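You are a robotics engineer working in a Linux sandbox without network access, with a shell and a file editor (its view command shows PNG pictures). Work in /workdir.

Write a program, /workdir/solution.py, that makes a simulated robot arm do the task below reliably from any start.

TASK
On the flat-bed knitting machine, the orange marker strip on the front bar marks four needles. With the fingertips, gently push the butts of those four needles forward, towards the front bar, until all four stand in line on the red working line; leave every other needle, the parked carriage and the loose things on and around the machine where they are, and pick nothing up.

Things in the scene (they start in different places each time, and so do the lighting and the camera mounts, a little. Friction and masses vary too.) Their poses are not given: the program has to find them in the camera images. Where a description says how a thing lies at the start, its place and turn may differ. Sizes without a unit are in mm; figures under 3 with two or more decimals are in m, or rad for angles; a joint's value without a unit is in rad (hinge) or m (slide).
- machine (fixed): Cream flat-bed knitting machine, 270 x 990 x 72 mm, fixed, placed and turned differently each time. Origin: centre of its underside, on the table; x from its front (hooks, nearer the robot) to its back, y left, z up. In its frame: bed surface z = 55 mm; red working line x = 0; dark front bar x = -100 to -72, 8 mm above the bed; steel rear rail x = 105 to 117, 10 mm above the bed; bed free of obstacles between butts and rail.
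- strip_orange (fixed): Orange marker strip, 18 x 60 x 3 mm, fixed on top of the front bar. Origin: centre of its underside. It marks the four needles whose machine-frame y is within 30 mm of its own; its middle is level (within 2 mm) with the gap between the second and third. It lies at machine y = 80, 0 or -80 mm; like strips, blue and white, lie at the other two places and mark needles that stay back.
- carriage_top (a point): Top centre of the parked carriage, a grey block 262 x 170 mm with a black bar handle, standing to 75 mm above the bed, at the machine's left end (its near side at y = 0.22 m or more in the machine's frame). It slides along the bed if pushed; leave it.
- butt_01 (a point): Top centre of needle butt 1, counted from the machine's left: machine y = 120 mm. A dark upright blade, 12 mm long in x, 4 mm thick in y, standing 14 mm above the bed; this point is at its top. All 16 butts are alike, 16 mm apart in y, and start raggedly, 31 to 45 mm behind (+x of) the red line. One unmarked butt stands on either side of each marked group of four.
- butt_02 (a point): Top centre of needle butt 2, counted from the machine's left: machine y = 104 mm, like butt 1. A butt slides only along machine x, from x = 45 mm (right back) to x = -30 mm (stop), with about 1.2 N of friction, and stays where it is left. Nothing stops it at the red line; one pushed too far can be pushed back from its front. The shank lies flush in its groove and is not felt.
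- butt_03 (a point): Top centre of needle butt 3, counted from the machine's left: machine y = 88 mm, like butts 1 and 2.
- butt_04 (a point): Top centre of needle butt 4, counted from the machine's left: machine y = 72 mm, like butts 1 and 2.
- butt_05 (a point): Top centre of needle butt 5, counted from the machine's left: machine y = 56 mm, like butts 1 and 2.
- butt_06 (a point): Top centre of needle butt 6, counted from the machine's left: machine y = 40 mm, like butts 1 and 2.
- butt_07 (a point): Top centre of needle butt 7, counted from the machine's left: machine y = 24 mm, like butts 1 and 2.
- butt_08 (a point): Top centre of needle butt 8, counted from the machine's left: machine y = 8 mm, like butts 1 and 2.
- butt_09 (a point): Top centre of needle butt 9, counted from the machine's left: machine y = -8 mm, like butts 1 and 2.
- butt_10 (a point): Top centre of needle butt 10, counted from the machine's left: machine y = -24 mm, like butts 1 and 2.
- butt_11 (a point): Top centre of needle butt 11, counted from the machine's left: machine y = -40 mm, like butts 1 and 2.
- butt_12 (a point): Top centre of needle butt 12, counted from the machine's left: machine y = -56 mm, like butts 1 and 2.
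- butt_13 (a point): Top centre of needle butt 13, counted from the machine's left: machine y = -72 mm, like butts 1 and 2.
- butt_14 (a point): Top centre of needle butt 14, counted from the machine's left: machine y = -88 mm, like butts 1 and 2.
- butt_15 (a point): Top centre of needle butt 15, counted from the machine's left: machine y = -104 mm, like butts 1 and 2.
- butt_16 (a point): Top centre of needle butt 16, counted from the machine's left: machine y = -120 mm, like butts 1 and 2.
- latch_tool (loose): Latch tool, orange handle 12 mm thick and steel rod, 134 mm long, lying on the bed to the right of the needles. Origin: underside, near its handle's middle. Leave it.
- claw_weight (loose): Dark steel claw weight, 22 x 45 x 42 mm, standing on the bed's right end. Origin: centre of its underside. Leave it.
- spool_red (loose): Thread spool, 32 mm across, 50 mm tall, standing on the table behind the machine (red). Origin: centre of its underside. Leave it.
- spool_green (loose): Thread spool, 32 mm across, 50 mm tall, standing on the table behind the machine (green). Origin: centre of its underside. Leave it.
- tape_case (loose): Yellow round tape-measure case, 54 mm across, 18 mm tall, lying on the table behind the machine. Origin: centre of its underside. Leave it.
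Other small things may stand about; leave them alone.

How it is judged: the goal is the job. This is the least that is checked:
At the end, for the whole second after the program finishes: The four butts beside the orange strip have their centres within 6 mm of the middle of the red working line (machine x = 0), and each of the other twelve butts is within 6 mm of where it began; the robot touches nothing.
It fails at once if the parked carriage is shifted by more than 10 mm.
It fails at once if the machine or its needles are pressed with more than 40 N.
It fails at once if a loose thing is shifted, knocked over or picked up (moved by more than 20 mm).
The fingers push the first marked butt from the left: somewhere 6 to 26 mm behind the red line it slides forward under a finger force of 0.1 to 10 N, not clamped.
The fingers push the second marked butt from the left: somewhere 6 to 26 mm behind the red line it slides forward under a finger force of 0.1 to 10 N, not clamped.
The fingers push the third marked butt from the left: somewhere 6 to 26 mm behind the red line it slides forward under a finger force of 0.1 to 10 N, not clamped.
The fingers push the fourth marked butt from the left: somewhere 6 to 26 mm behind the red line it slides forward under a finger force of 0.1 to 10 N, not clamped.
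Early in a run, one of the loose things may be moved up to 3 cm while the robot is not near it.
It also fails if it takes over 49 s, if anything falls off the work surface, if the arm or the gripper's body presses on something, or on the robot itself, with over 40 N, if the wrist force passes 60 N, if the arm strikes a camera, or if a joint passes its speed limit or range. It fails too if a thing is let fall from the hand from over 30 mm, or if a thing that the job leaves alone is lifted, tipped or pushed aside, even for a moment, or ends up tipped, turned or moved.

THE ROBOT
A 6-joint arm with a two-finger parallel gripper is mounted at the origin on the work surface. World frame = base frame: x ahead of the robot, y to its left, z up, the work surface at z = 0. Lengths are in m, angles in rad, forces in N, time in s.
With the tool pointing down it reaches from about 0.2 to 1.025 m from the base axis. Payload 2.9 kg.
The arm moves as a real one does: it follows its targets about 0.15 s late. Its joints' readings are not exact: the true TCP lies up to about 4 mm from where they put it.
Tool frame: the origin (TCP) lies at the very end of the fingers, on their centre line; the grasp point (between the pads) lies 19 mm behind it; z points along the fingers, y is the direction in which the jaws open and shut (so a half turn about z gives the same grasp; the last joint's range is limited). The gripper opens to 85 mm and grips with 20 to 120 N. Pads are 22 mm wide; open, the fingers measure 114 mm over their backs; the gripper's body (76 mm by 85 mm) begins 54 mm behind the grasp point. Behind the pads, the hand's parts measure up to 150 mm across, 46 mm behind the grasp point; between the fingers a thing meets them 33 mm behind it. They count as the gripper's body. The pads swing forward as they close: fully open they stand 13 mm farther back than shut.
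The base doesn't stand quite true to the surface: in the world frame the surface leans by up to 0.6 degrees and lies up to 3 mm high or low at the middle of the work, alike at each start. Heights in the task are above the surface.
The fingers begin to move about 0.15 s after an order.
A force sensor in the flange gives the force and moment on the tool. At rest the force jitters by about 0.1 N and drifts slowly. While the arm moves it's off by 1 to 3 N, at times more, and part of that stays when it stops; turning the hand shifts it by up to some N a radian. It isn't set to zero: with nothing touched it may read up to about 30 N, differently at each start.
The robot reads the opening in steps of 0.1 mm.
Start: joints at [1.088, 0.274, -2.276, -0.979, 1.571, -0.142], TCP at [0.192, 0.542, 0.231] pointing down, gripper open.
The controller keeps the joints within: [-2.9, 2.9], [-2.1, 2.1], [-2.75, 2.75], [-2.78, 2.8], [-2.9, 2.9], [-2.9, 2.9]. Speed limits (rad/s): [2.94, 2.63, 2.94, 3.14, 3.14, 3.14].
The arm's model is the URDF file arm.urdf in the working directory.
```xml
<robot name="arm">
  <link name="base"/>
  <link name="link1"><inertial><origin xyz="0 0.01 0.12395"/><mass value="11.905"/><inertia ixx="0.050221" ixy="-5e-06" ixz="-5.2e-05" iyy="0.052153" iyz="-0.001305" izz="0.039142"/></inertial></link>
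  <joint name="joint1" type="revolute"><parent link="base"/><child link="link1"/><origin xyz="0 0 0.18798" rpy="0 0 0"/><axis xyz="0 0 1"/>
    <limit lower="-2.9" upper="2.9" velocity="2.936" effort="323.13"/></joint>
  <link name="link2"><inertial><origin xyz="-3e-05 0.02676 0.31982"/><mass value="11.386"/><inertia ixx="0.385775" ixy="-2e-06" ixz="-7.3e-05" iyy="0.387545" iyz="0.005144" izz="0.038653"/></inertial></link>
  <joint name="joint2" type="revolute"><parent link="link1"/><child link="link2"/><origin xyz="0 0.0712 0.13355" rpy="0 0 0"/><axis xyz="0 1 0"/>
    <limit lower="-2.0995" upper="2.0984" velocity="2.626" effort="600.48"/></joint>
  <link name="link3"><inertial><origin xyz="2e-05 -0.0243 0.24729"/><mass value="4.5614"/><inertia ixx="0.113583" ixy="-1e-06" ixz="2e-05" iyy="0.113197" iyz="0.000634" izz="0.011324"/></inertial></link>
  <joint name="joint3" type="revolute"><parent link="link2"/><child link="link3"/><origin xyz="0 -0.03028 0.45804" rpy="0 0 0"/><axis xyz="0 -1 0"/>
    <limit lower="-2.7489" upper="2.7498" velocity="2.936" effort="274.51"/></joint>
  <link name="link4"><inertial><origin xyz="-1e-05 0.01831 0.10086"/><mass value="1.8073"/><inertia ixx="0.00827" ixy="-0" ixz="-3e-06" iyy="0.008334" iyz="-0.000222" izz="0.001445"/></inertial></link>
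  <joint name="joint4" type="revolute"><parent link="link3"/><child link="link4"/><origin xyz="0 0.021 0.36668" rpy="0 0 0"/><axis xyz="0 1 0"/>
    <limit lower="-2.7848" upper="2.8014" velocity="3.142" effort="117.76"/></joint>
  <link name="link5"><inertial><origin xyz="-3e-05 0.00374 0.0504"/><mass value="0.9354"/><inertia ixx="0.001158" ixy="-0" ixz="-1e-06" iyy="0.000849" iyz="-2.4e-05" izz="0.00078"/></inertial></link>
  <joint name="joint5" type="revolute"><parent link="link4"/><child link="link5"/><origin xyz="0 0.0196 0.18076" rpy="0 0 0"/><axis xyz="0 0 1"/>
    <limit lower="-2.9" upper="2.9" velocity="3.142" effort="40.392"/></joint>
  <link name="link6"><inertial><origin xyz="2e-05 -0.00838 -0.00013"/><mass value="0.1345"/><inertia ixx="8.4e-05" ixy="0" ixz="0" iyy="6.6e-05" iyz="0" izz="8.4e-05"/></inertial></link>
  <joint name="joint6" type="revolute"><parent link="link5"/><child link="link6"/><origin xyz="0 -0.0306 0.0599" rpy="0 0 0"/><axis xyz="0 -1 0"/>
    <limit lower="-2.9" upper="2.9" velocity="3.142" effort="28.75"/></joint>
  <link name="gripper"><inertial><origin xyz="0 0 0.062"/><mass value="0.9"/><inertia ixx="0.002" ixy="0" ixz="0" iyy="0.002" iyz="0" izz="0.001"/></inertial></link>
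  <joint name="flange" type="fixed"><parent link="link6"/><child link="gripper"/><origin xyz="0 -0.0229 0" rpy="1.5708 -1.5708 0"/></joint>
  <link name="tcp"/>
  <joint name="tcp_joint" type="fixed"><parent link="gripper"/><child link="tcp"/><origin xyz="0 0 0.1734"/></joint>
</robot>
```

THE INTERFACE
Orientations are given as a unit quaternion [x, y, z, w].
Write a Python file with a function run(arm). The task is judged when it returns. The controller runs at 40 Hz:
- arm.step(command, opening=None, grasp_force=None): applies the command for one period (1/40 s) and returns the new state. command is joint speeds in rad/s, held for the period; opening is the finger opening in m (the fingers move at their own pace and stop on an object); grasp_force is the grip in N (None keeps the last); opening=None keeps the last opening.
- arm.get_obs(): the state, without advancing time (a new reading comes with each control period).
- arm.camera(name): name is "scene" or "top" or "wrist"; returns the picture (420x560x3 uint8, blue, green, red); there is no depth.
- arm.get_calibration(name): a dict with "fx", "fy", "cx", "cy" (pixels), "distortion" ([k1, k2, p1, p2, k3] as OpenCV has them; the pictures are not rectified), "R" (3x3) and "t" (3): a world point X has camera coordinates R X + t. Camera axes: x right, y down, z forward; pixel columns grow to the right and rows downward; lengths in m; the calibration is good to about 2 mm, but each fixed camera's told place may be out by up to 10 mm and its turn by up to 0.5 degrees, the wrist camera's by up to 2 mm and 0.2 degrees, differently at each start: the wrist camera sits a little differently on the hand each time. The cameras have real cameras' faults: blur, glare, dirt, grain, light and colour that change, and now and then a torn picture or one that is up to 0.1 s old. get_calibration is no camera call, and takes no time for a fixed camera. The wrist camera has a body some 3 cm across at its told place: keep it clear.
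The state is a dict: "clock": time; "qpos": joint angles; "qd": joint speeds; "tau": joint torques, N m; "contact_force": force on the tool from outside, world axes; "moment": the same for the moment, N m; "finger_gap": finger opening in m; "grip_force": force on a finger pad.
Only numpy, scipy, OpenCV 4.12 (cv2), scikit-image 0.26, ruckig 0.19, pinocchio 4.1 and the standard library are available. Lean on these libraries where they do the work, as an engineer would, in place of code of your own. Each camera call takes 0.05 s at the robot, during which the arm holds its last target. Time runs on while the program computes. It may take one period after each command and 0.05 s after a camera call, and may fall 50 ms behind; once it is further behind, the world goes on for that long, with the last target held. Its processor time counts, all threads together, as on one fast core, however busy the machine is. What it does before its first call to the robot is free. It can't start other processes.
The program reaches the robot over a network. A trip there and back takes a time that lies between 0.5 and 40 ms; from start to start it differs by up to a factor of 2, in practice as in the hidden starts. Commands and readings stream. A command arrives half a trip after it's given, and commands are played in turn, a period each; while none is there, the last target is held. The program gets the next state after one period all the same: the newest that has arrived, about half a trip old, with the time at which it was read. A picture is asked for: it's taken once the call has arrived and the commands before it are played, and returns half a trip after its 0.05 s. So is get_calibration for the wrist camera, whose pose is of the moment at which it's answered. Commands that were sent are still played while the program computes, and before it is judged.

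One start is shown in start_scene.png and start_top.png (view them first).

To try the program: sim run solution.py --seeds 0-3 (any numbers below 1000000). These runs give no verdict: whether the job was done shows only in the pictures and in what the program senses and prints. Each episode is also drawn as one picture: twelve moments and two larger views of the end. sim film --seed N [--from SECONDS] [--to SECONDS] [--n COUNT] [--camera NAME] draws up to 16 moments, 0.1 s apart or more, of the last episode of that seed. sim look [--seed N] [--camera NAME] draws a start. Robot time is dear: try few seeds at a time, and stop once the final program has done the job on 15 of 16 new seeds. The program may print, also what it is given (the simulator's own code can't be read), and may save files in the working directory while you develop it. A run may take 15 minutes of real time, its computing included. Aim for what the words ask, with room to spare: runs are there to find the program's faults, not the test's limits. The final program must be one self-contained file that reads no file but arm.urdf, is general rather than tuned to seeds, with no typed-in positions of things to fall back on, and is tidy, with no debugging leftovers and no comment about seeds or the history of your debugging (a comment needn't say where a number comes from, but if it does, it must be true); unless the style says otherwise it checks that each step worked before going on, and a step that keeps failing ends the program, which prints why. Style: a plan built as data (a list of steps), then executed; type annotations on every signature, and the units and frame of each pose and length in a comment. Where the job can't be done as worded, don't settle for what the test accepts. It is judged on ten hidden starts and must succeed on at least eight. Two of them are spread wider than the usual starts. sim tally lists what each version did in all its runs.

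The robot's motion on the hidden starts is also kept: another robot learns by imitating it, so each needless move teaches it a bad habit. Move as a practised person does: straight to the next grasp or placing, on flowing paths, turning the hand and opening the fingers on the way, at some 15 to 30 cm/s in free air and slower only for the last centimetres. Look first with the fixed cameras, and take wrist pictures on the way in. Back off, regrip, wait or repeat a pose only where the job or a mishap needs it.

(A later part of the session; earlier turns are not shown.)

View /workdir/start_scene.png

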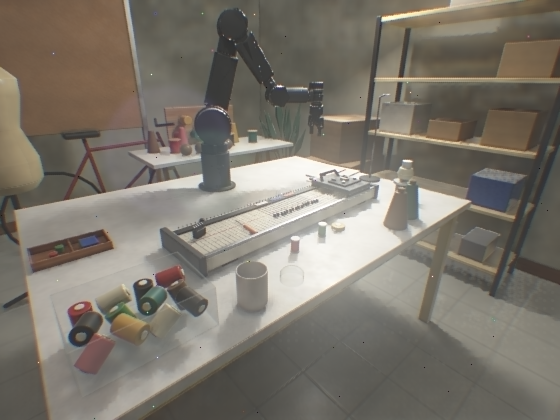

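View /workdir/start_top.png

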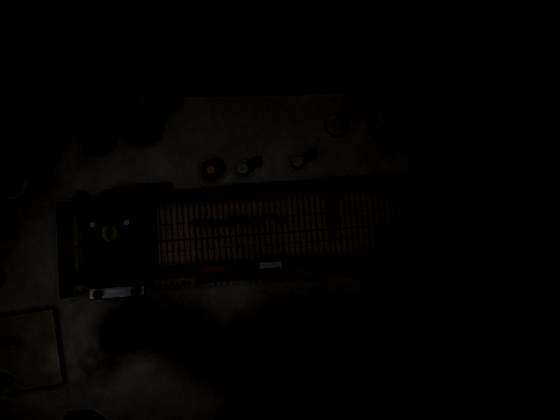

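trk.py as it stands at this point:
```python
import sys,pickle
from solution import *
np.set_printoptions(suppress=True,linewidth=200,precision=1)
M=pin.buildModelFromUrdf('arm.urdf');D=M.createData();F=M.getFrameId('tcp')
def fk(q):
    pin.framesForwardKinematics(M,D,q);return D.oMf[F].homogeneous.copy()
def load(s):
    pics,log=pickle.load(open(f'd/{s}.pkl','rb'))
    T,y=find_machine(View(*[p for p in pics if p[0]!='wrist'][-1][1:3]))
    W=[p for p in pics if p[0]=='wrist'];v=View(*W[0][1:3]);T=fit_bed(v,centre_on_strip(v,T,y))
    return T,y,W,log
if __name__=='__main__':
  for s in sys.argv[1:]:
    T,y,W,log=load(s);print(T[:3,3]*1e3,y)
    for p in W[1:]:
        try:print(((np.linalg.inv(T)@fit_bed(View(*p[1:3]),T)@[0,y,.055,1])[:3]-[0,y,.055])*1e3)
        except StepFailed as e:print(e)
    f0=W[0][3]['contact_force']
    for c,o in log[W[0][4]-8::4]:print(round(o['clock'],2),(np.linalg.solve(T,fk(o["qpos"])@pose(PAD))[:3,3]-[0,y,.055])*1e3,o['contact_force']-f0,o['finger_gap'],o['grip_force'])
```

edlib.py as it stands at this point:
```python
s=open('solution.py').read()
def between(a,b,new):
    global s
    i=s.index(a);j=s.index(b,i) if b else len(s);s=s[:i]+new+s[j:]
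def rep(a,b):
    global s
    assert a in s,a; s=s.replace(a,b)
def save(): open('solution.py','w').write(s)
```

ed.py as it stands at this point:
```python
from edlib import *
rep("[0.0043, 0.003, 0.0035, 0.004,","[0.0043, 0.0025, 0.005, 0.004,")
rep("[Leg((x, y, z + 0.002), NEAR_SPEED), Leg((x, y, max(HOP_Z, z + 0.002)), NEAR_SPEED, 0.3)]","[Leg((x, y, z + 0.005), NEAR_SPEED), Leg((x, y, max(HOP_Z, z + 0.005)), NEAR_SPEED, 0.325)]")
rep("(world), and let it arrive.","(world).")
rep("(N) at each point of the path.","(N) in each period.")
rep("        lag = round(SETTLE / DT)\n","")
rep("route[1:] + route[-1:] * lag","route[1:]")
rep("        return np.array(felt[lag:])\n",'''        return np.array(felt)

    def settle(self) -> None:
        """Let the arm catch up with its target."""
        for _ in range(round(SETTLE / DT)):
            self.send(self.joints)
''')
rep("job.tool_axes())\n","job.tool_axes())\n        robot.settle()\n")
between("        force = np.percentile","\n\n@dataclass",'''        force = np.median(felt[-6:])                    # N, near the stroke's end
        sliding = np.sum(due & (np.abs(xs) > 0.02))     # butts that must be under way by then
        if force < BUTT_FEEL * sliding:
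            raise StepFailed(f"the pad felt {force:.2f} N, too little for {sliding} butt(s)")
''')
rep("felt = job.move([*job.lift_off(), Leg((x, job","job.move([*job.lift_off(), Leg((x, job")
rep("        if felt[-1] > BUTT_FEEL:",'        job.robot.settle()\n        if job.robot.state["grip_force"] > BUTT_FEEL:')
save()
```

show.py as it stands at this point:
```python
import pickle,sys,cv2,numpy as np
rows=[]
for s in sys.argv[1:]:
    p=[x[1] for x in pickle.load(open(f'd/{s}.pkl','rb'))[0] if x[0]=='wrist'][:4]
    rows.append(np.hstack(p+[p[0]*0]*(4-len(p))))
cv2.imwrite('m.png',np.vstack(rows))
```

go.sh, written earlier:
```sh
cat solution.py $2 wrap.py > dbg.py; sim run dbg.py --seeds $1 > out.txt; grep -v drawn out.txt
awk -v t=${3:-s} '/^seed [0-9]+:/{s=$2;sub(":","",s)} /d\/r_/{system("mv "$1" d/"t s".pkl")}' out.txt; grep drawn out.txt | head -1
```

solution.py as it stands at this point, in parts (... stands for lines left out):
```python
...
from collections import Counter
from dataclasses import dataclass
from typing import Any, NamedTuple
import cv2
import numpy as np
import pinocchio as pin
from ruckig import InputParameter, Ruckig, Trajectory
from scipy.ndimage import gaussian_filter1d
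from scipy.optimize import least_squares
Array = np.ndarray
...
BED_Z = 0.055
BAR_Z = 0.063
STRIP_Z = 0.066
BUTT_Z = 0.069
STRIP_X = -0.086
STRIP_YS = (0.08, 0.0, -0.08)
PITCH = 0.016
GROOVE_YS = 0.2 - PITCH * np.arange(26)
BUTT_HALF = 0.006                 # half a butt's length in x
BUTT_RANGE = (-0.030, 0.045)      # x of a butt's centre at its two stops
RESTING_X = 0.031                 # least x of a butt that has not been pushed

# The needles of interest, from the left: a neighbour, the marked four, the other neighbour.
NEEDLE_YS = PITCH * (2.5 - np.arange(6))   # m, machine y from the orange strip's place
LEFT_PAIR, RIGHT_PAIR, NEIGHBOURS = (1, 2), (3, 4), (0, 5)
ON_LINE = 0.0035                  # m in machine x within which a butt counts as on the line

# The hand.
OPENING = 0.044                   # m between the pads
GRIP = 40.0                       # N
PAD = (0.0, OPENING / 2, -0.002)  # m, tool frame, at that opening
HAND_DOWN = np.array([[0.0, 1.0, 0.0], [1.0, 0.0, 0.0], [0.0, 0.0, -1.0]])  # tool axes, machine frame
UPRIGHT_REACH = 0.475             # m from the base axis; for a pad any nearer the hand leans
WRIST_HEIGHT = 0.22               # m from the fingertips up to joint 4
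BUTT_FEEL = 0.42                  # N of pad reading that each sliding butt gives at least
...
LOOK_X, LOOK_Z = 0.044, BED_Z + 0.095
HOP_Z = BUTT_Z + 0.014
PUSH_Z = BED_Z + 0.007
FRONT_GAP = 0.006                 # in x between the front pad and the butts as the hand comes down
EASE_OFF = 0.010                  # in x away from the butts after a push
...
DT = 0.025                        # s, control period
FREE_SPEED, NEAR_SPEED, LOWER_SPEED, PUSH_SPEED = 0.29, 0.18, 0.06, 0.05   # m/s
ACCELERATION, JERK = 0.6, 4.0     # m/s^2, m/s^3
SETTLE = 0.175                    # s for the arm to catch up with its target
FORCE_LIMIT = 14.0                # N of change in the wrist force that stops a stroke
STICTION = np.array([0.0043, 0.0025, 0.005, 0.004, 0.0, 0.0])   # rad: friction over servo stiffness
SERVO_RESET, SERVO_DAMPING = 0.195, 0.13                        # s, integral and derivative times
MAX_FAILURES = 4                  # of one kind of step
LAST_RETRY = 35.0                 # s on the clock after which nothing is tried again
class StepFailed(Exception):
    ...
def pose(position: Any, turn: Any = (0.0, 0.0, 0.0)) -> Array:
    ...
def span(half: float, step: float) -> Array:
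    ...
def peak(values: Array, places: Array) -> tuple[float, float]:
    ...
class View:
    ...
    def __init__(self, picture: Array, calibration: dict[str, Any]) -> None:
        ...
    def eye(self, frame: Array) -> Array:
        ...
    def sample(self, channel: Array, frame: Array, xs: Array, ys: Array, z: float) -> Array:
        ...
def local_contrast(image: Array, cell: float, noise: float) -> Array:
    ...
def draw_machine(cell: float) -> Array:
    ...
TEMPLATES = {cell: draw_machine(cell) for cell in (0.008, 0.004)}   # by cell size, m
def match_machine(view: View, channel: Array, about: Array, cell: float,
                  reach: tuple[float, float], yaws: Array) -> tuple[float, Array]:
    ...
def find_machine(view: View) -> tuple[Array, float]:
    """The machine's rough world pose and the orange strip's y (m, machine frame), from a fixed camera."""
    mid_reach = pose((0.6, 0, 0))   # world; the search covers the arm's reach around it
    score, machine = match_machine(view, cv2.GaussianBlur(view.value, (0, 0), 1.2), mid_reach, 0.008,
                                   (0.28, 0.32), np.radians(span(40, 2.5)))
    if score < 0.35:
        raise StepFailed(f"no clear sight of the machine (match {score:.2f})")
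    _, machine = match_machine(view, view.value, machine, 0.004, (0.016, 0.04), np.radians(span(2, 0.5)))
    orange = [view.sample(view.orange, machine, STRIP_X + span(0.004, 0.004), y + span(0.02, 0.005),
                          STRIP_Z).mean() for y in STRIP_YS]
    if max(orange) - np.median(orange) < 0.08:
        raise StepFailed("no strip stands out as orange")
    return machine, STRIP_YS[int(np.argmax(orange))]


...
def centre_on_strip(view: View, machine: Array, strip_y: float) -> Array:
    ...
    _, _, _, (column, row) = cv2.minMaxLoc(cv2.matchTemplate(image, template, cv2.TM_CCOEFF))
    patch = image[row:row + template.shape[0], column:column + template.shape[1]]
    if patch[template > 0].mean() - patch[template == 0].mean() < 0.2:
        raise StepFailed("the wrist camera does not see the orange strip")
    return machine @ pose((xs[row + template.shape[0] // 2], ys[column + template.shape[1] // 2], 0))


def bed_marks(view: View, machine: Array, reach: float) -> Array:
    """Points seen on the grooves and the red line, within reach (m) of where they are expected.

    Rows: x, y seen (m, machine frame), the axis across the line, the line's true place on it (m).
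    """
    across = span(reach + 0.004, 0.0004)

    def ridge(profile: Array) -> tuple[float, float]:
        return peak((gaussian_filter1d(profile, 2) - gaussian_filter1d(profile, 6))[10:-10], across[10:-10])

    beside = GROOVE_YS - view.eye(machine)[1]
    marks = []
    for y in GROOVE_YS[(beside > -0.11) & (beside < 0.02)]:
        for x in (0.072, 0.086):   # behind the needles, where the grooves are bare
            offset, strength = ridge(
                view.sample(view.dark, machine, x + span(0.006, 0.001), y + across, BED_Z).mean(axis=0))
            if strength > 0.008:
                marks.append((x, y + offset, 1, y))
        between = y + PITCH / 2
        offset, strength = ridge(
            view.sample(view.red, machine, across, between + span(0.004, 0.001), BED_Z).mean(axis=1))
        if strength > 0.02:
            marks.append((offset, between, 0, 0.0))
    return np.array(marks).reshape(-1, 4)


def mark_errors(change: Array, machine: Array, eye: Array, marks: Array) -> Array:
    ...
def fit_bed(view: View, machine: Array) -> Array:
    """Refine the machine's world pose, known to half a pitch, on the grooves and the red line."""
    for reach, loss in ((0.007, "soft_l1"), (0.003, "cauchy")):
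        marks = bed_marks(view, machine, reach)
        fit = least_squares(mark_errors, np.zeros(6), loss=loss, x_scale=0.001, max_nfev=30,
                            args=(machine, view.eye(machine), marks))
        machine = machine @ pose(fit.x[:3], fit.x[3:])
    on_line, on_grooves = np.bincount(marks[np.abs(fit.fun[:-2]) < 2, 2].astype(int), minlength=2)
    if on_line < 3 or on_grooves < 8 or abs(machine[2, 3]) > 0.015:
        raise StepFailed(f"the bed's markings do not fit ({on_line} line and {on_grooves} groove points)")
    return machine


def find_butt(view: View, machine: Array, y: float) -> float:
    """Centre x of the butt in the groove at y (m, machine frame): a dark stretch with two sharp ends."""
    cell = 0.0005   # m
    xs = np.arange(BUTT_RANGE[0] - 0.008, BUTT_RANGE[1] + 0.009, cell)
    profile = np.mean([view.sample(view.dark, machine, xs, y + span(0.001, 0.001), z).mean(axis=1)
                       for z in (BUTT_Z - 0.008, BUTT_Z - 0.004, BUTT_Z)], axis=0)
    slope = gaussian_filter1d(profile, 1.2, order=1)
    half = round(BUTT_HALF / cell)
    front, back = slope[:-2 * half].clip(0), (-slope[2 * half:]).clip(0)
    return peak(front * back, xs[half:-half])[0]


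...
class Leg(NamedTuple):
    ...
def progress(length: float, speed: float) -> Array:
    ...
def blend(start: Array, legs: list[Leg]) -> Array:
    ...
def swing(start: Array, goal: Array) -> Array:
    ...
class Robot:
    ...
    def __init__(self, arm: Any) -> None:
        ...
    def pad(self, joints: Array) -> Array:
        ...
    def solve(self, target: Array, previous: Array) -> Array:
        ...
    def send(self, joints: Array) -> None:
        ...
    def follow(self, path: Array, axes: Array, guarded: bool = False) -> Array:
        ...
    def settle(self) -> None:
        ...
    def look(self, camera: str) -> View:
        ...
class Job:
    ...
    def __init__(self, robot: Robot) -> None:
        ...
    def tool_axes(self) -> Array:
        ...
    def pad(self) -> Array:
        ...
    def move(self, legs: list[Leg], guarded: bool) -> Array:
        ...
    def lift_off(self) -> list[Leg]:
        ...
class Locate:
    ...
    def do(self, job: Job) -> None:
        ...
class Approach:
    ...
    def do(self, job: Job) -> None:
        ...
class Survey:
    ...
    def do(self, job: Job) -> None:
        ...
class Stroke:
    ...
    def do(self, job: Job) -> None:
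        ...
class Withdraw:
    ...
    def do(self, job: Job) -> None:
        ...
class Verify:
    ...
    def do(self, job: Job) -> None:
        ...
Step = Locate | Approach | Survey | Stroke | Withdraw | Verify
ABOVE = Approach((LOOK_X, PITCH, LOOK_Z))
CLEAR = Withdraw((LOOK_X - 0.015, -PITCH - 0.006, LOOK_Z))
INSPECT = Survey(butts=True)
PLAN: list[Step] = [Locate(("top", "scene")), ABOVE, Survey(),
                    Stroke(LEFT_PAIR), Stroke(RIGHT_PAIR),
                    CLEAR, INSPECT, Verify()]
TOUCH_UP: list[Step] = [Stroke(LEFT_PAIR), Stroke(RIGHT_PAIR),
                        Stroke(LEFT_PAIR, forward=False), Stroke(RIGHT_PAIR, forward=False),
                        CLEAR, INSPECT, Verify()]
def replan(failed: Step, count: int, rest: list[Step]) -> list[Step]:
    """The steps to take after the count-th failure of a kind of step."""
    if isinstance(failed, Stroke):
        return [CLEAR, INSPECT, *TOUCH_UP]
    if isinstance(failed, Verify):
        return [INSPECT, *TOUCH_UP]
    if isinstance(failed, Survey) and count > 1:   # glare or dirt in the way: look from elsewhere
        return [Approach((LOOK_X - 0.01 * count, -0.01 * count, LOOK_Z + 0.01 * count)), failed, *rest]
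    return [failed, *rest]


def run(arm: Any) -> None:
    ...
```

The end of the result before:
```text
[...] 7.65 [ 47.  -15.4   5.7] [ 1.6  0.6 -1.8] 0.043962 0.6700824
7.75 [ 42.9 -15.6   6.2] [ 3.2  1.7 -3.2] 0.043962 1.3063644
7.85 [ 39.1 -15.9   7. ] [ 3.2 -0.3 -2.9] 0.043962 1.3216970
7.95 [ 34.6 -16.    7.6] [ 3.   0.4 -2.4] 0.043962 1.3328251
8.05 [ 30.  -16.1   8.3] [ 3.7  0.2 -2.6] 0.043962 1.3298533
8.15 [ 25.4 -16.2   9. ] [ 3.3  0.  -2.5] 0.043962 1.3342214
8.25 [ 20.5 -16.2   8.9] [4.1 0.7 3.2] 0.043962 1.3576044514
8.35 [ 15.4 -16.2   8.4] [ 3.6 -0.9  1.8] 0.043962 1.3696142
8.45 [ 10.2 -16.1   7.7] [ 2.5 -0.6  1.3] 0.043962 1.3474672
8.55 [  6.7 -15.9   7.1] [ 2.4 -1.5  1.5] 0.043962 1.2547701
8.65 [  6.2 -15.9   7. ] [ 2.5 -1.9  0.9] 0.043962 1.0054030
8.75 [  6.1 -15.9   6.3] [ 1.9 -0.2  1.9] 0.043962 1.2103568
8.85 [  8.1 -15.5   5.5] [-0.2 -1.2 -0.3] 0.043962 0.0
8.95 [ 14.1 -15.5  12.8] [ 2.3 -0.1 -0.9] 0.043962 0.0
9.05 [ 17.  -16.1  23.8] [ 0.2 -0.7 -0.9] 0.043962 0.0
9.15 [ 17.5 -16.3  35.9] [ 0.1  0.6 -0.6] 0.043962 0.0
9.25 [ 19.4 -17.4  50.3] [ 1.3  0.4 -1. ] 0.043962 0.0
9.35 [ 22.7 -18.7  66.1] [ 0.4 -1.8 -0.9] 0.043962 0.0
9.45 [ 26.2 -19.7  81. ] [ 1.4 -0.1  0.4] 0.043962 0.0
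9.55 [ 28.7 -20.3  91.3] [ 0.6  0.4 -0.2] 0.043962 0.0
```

```bash
cd /workdir; mkdir -p scs; for s in $(seq 10 37); do p=$(sim look --seed $s --camera scene | awk '{print $2}'); mv $p scs/$s.png; done
cat > st.py <<'E'
from trk import *
import glob
G=[pickle.load(open(f,'rb')) for f in sorted(glob.glob('d/g*'))]
def sc(im,c):
    v=View(im,c);s=match_machine(v,cv2.GaussianBlur(v.value,(0,0),1.2),pose((.6,0,0)),.008,(.28,.32),np.radians(span(40,2.5)))[0]
    try:T,y=find_machine(v);return f"{s:.2f} {T[:2,3]*1e3} {np.degrees(np.arctan2(T[1,0],T[0,0])):.0f} {y}"
    except StepFailed as e:return f"{s:.2f} {e}"
for a,b in [(f'tops/{s}.png',f'scs/{s}.png') for s in range(10,38)]+[('start_top.png','start_scene.png')]:
    print(a,sc(cv2.imread(a),G[0]['top'][1]),'|',sc(cv2.imread(b),G[0]['scene'][1]))
for d in G:
  for n in('top','scene','wrist'):
    I=[cv2.cvtColor(i,6).astype('f4') for i in d[n][0]]
    for i in I[1:]:
        sh=[cv2.phaseCorrelate(I[0][r:r+60].copy(),i[r:r+60].copy())[0][0] for r in range(0,420,60)]
        if max(map(abs,sh))>1:print('torn',n,np.array(sh))
rng=np.random.default_rng(0)
def tear(i,r,k): i=i.copy();i[r:]=np.roll(i[r:],k,1);return i
F={'dark':lambda i:i*30/i.mean()+rng.normal(0,2,i.shape),'bright':lambda i:i*290/np.percentile(i,75),'blur':lambda i:cv2.GaussianBlur(i,(0,0),2),'noise':lambda i:i+rng.normal(0,10,i.shape),'t60':lambda i:tear(i,60,8),'t150':lambda i:tear(i,150,8),'t150b':lambda i:tear(i,150,3),'t220':lambda i:tear(i,220,8)}
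for k,f in F.items():
    E=[];B=[];fail=0
    for s in 's1 s2 s3 s11 s22 s28 s32 s37 s38'.split():
        T,y,W,log=load(s)
        for n,p in enumerate(W[:2]):
            def go(im):
                v=View(im,p[2]);X=fit_bed(v,centre_on_strip(v,T@pose((.015,-.02,.004),(0,0,.02)),y))
                if np.linalg.norm((centre_on_strip(v,X,y)-X)[:3,3])>.005:raise StepFailed
                return X@[.01,y,.055,1],np.array([find_butt(v,X,y+k) for k in NEEDLE_YS])
            a=go(p[1])
            try:b=go(f(p[1].astype('f4')).clip(0,255).astype('u1'));E.append(abs(a[0]-b[0])[:3]);B+=[abs(a[1]-b[1]).max()]*n
            except StepFailed:fail+=1
    print(k,fail,np.max(E,0)*1e3,np.array(B)*1e3)
E
python3 st.py
```

```text
tops/10.png 0.59 [634.   45.5] 3 0.08 | 0.46 [590.6  10.9] 8 0.08
tops/11.png 0.46 [474.8 -87.6] -9 -0.08 | 0.48 [495.7 -87.2] -7 -0.08
tops/12.png 0.60 [496.8  74.1] -7 0.08 | 0.46 [531.8  46.1] -6 0.08
tops/13.png 0.52 [595.5  40.5] -4 0.08 | 0.43 [633.   22.6] -2 0.08
tops/14.png 0.57 [644.6  40. ] 4 0.0 | 0.50 [622.8  11.1] 7 0.0
tops/15.png 0.55 [558.7  53.9] -7 0.0 | 0.45 [570.9  34.7] -6 0.0
tops/16.png 0.55 [500.4  12.3] -3 0.08 | 0.41 [548.  -4.] 0 0.08
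tops/17.png 0.52 [508.6 -80.3] -5 -0.08 | 0.44 [536.1 -72.1] -1 -0.08
tops/18.png 0.50 [552.7   8.3] -10 -0.08 | 0.49 [556.9   9.7] -7 -0.08
tops/19.png 0.55 [553.9  -8.1] -9 0.08 | 0.35 [608.8 -42.2] -9 0.08
tops/20.png 0.57 [540. -32.] -0 0.0 | 0.49 [542.8 -81.3] 6 0.0
tops/21.png 0.63 [482.7 -33. ] -8 -0.08 | 0.46 [492. -76.] -0 -0.08
tops/22.png 0.47 [528.3  -7.1] 2 0.0 | 0.40 no strip stands out as orange
tops/23.png 0.56 [581.2  31.7] -10 -0.08 | 0.36 [620.3 -68.6] -10 0.0
tops/24.png 0.56 [502.1 -63.8] -6 0.08 | 0.44 [537.9 -66.8] -5 0.08
tops/25.png 0.52 [537.6  38.8] -2 0.0 | 0.47 [559.   35.6] -4 0.0
tops/26.png 0.47 [557.3 -64. ] 6 0.08 | 0.41 [592.8 -74.4] 10 0.08
tops/27.png 0.49 [537.3  17.5] -6 0.08 | 0.44 [580.5   5.8] -4 0.08
tops/28.png 0.47 [514.4  60.8] 4 0.0 | 0.40 [589.6  27.2] 6 0.0
tops/29.png 0.62 [479.  -97.8] -4 -0.08 | 0.38 [549.2 -75.9] -5 -0.08
tops/30.png 0.63 [498.1  39.6] 2 0.08 | 0.40 [580.   -0.9] 2 0.08
tops/31.png 0.55 [481.8 -46.9] -2 -0.08 | 0.44 [519.  -71.7] 4 -0.08
tops/32.png 0.42 [567.7  -6.6] -4 0.0 | 0.48 [544.1 -20. ] 1 0.0
tops/33.png 0.50 [574.5  51.8] -8 -0.08 | 0.45 [588.1  28.1] -2 -0.08
tops/34.png 0.47 [496.1  11.9] 1 0.0 | 0.42 [497.1 -45.8] 7 0.0
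tops/35.png 0.62 [543.2  32.8] 8 0.08 | 0.45 [582.9   5.1] 9 0.08
tops/36.png 0.56 [544.9 114.4] -4 -0.08 | 0.32 no clear sight of the machine (match 0.32)
tops/37.png 0.53 [602.6  32.1] 4 0.0 | 0.36 [675.8   7.3] 3 0.0
start_top.png 0.32 no clear sight of the machine (match 0.32) | 0.41 no strip stands out as orange
dark 0 [0.1 0.2 0.1] [0.1 0.3 0.1 0.1 0.1 0.2 0.1 0.3 0.1]
bright 3 [0.1 0.2 0.6] [0.1 0.  0.1 0.  0.1 0.1 0.1 0. ]
blur 0 [0.1 0.2 0.2] [0.2 0.1 0.2 0.2 0.4 0.5 0.2 0.5 0.8]
noise 0 [0.1 0.2 0.2] [0.2 0.  0.1 0.1 0.2 0.4 0.2 0.1 0.1]
t60 0 [5.5 1.2 0. ] [0.2 0.3 0.3 0.2 0.3 0.3 0.3 0.3 0.3]
Traceback (most recent call last):
  File "/workdir/st.py", line 31, in <module>
    print(k,fail,np.max(E,0)*1e3,np.array(B)*1e3)
                 ~~~~~~^^^^^
ValueError: zero-size array to reduction operation maximum which has no identity
```

```bash
cd /workdir; cat > tear.py <<'E'
import numpy as np,cv2
def run(arm):
    I=[arm.camera('wrist') for _ in range(120)]
    G=np.array([cv2.GaussianBlur(i.mean(2).astype('f4'),(0,0),1) for i in I]);G/=G.mean((1,2),keepdims=True)
    D=np.diff(G,axis=2);m=np.median(D,0);e=np.sort(abs(D-m).reshape(len(I),-1),1)[:,-200:].mean(1)
    o=np.argsort(-e);print(e[o[:8]].round(3),np.median(e),np.percentile([i.mean() for i in I],[0,10,50,90,100]))
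    cv2.imwrite('m.png',np.hstack([I[k] for k in o[[0,1,60]]]))
E
sim run tear.py --seeds 0 | head -5; cat > st2.py <<'E'
from trk import *
out=[]
for s in 's1 s2 s3 s11 s22 s28 s32 s37 s38'.split():
    T,y,W,log=load(s)
    for p in W[:2]:
        i=p[1];im=(i*290./np.percentile(i,75)).clip(0,255).astype('u1');v=View(im,p[2]);print(s,np.percentile(i,75),end=' ')
        try:fit_bed(v,centre_on_strip(v,T,y));print()
        except StepFailed as e:print(e);out.append(im)
cv2.imwrite('m2.png',np.hstack(out))
E
python3 st2.py
```

View /workdir/m.png

View /workdir/m2.png

```text
seed 0: ran (12.01 s, 1.2 s of it while the program computed)
  peaks (forces smoothed over 0.04 s; joint_speed as a share of its limit): {'wrist_N': 0.03, 'joint_speed': 0.0}
  printed:
    [0.052 0.038 0.033 0.032 0.029 0.028 0.028 0.024] 0.0061826105 [137.25713294 164.67708787 177.955839   198.46110346 219.34640448]
1 run
s1 116.0 
s1 115.0 
s2 132.0 
s2 161.0 
s3 123.0 
s3 127.0 
s11 194.0 
s11 167.0 
s22 95.0 
s22 117.0 
s28 129.0 the bed's markings do not fit (6 line and 3 groove points)
s28 133.0 
s32 133.0 
s32 124.0 
s37 226.0 the bed's markings do not fit (5 line and 0 groove points)
s37 211.0 the bed's markings do not fit (8 line and 6 groove points)
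s38 137.0 
s38 143.0
```

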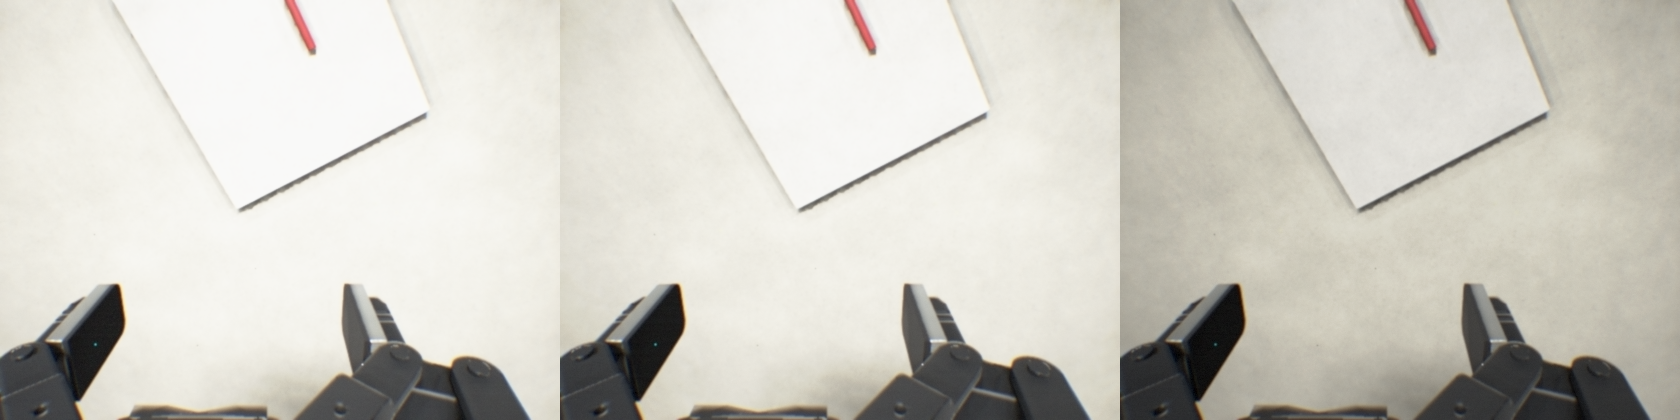

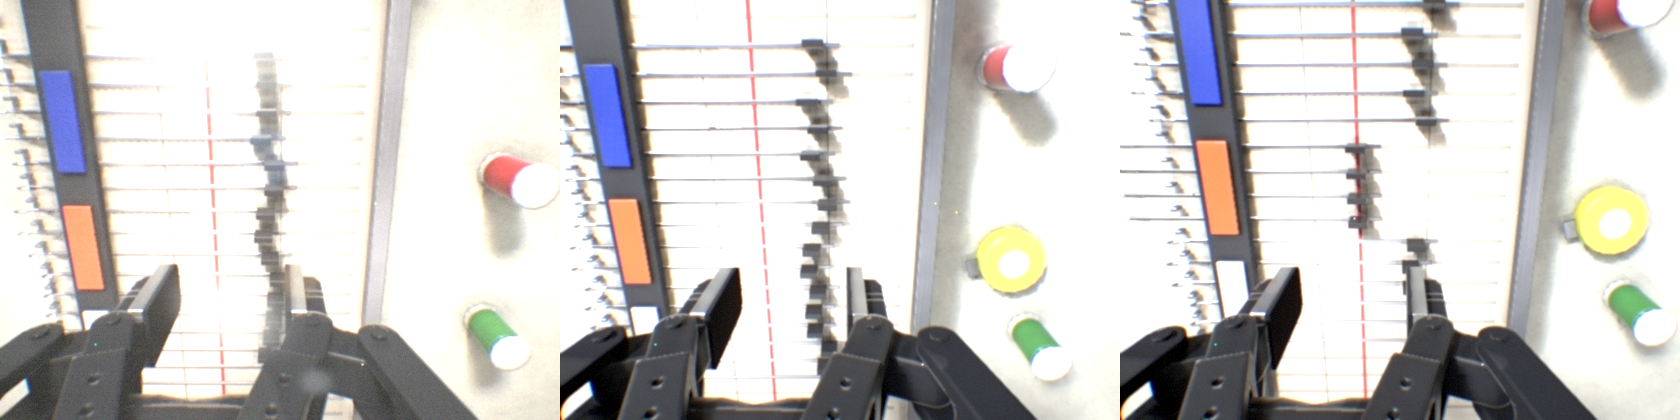

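```bash
cd /workdir; cat > ed.py <<'E'
from edlib import *
rep("score < 0.35","score < 0.27")
rep("ON_LINE = 0.0035 ","ON_LINE = 0.004  ")
rep("def bed_marks(view: View, machine: Array, reach: float)","def bed_marks(view: View, machine: Array, groove_xs: tuple[float, ...], reach: float)")
rep("    Rows: x, y seen","    The grooves are read at groove_xs (m, machine frame).\n    Rows: x, y seen")
rep("for x in (0.072, 0.086):   # behind the needles, where the grooves are bare","for x in groove_xs:")
rep("BUTT_HALF = ","BARE_XS = (0.072, 0.086)          # where the grooves are empty\nSHANK_XS = (-0.055, -0.018)       # where the shanks lie in them, which glare hides less\nBUTT_HALF = ")
between('    for reach, loss in','\n\ndef find_butt','''    for groove_xs in (BARE_XS, SHANK_XS):
        fitted = machine
        for reach, loss in ((0.007, "soft_l1"), (0.003, "cauchy")):
            marks = bed_marks(view, fitted, groove_xs, reach)
            fit = least_squares(mark_errors, np.zeros(6), loss=loss, x_scale=0.001, max_nfev=30,
                                args=(fitted, view.eye(fitted), marks))
            fitted = fitted @ pose(fit.x[:3], fit.x[3:])
        on_line, on_grooves = np.bincount(marks[np.abs(fit.fun[:-2]) < 2, 2].astype(int), minlength=2)
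        if on_line >= 3 and on_grooves >= 8 and abs(fitted[2, 3]) < 0.015:
            return fitted
    raise StepFailed(f"the bed's markings do not fit ({on_line} line and {on_grooves} groove points)")
''')
rep("    if isinstance(failed, Survey) and count > 1:   # glare or dirt in the way: look from elsewhere\n        return [Approach((LOOK_X - 0.01 * count, -0.01 * count, LOOK_Z + 0.01 * count)), failed, *rest]",
"""    if isinstance(failed, Survey) and count == 2:   # glare or dirt may be in the way
        return [WIDER_VIEW, failed, *rest]
    if isinstance(failed, Survey) and count == 3:   # the first fixed camera may have misled
        return [Locate(("scene", "top")), ABOVE, failed, *rest]""")
rep("CLEAR = ","WIDER_VIEW = Approach((LOOK_X - 0.025, -PITCH, LOOK_Z + 0.03))\nCLEAR = ")
save()
E
python3 ed.py; python3 st2.py | grep fit; cat > st3.py <<'E'
from trk import *
import solution
for s in 's1 s2 s3 s11 s22 s28 s32 s37 s38'.split():
    solution.BARE_XS=BARE_XS;T,y,W,log=load(s);solution.BARE_XS=SHANK_XS
    v=View(*W[0][1:3])
    try:print(s,((fit_bed(v,centre_on_strip(v,T,y))-T)@[.03,y,.055,1])[:3]*1e3)
    except StepFailed as e:print(s,e)
E
python3 st3.py
cat > f1.py <<'E'

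class Spoil:
    def do(s,job): job.machine=job.machine@pose(SP)
PLAN.insert(3,Spoil())
E
t(){ (cat f1.py; echo "$2") > f2.py; echo "== $2"; sh go.sh $1 f2.py f | grep -v "run$\|d/r_"; }
t 40 "SP=(0,.0075,0)"; t 41 "SP=(-.007,.003,0)"; t 42 "SP=(.007,-.003,0)"; t 29 "SP=(0,0,0);UPRIGHT_REACH=.535;PLAN[0]=Locate(('scene',))"; python3 trk.py f29 | head -1;python3 show.py f40 f41 f42 f29
```

View /workdir/m.png

```text
s1 [0.2 0.3 1.1]
s2 [ 0.6 -0.2  2.9]
s3 [-0.1 -0.5  0.1]
s11 [ 0.1 -0.8  2. ]
s22 [ 0.1 -0.8 -0. ]
s28 [ 0.3 -0.8  1.2]
s32 [-0.1 -0.5  0.5]
s37 [ 0.3 -0.5  1.5]
s38 [-0.  -0.2  0.1]
== SP=(0,.0075,0)
seed 40: ran (18.18 s, 0.06 s of it while the program computed)
  peaks (forces smoothed over 0.04 s; joint_speed as a share of its limit): {'wrist_N': 52.77, 'joint_speed': 0.19}
  printed:
    Stroke failed: the pad felt 0.67 N, too little for 2 butt(s).
    Stroke failed: the hand met 14 N.
    Stroke failed: the hand met 17 N.
    Stroke failed: the hand met 18 N.
    Giving up: Stroke has failed 4 time(s).
seed 40 drawn, picture: /workdir/pics/film_21_40.png
== SP=(-.007,.003,0)
seed 41: ran (17.53 s, 0.06 s of it while the program computed)
  peaks (forces smoothed over 0.04 s; joint_speed as a share of its limit): {'wrist_N': 7.4, 'joint_speed': 0.24}
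  printed:
    Verify failed: marked butts at [-5.9 -2.  -6.4  8.8] mm, neighbours at [40.  41.6] mm.
    Done: marked butts at [ 1.5 -2.1  1.1 -0.9] mm, neighbours at [39.9 41.5] mm.
seed 41 drawn, picture: /workdir/pics/film_22_41.png
== SP=(.007,-.003,0)
seed 42: ran (17.26 s, 0.07 s of it while the program computed)
  peaks (forces smoothed over 0.04 s; joint_speed as a share of its limit): {'wrist_N': 4.04, 'joint_speed': 0.21}
  printed:
    Verify failed: marked butts at [5.6 5.7 5.5 5.7] mm, neighbours at [33.5 41.3] mm.
    Done: marked butts at [-0.5 -0.2 -0.3 -0.2] mm, neighbours at [33.8 41.7] mm.
seed 42 drawn, picture: /workdir/pics/film_23_42.png
== SP=(0,0,0);UPRIGHT_REACH=.535;PLAN[0]=Locate(('scene',))
seed 29: ran (11.68 s, 0.06 s of it while the program computed)
  peaks (forces smoothed over 0.04 s; joint_speed as a share of its limit): {'wrist_N': 3.59, 'joint_speed': 0.21}
  printed:
    Done: marked butts at [0.4 0.8 0.6 0.7] mm, neighbours at [38.1 31.1] mm.
seed 29 drawn, picture: /workdir/pics/film_24_29.png
[486.1 -83.5  -2.9] -0.08
Traceback (most recent call last):
  File "/workdir/st2.py", line 9, in <module>
    cv2.imwrite('m2.png',np.hstack(out))
                         ~~~~~~~~~^^^^^
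ValueError: need at least one array to concatenate
```

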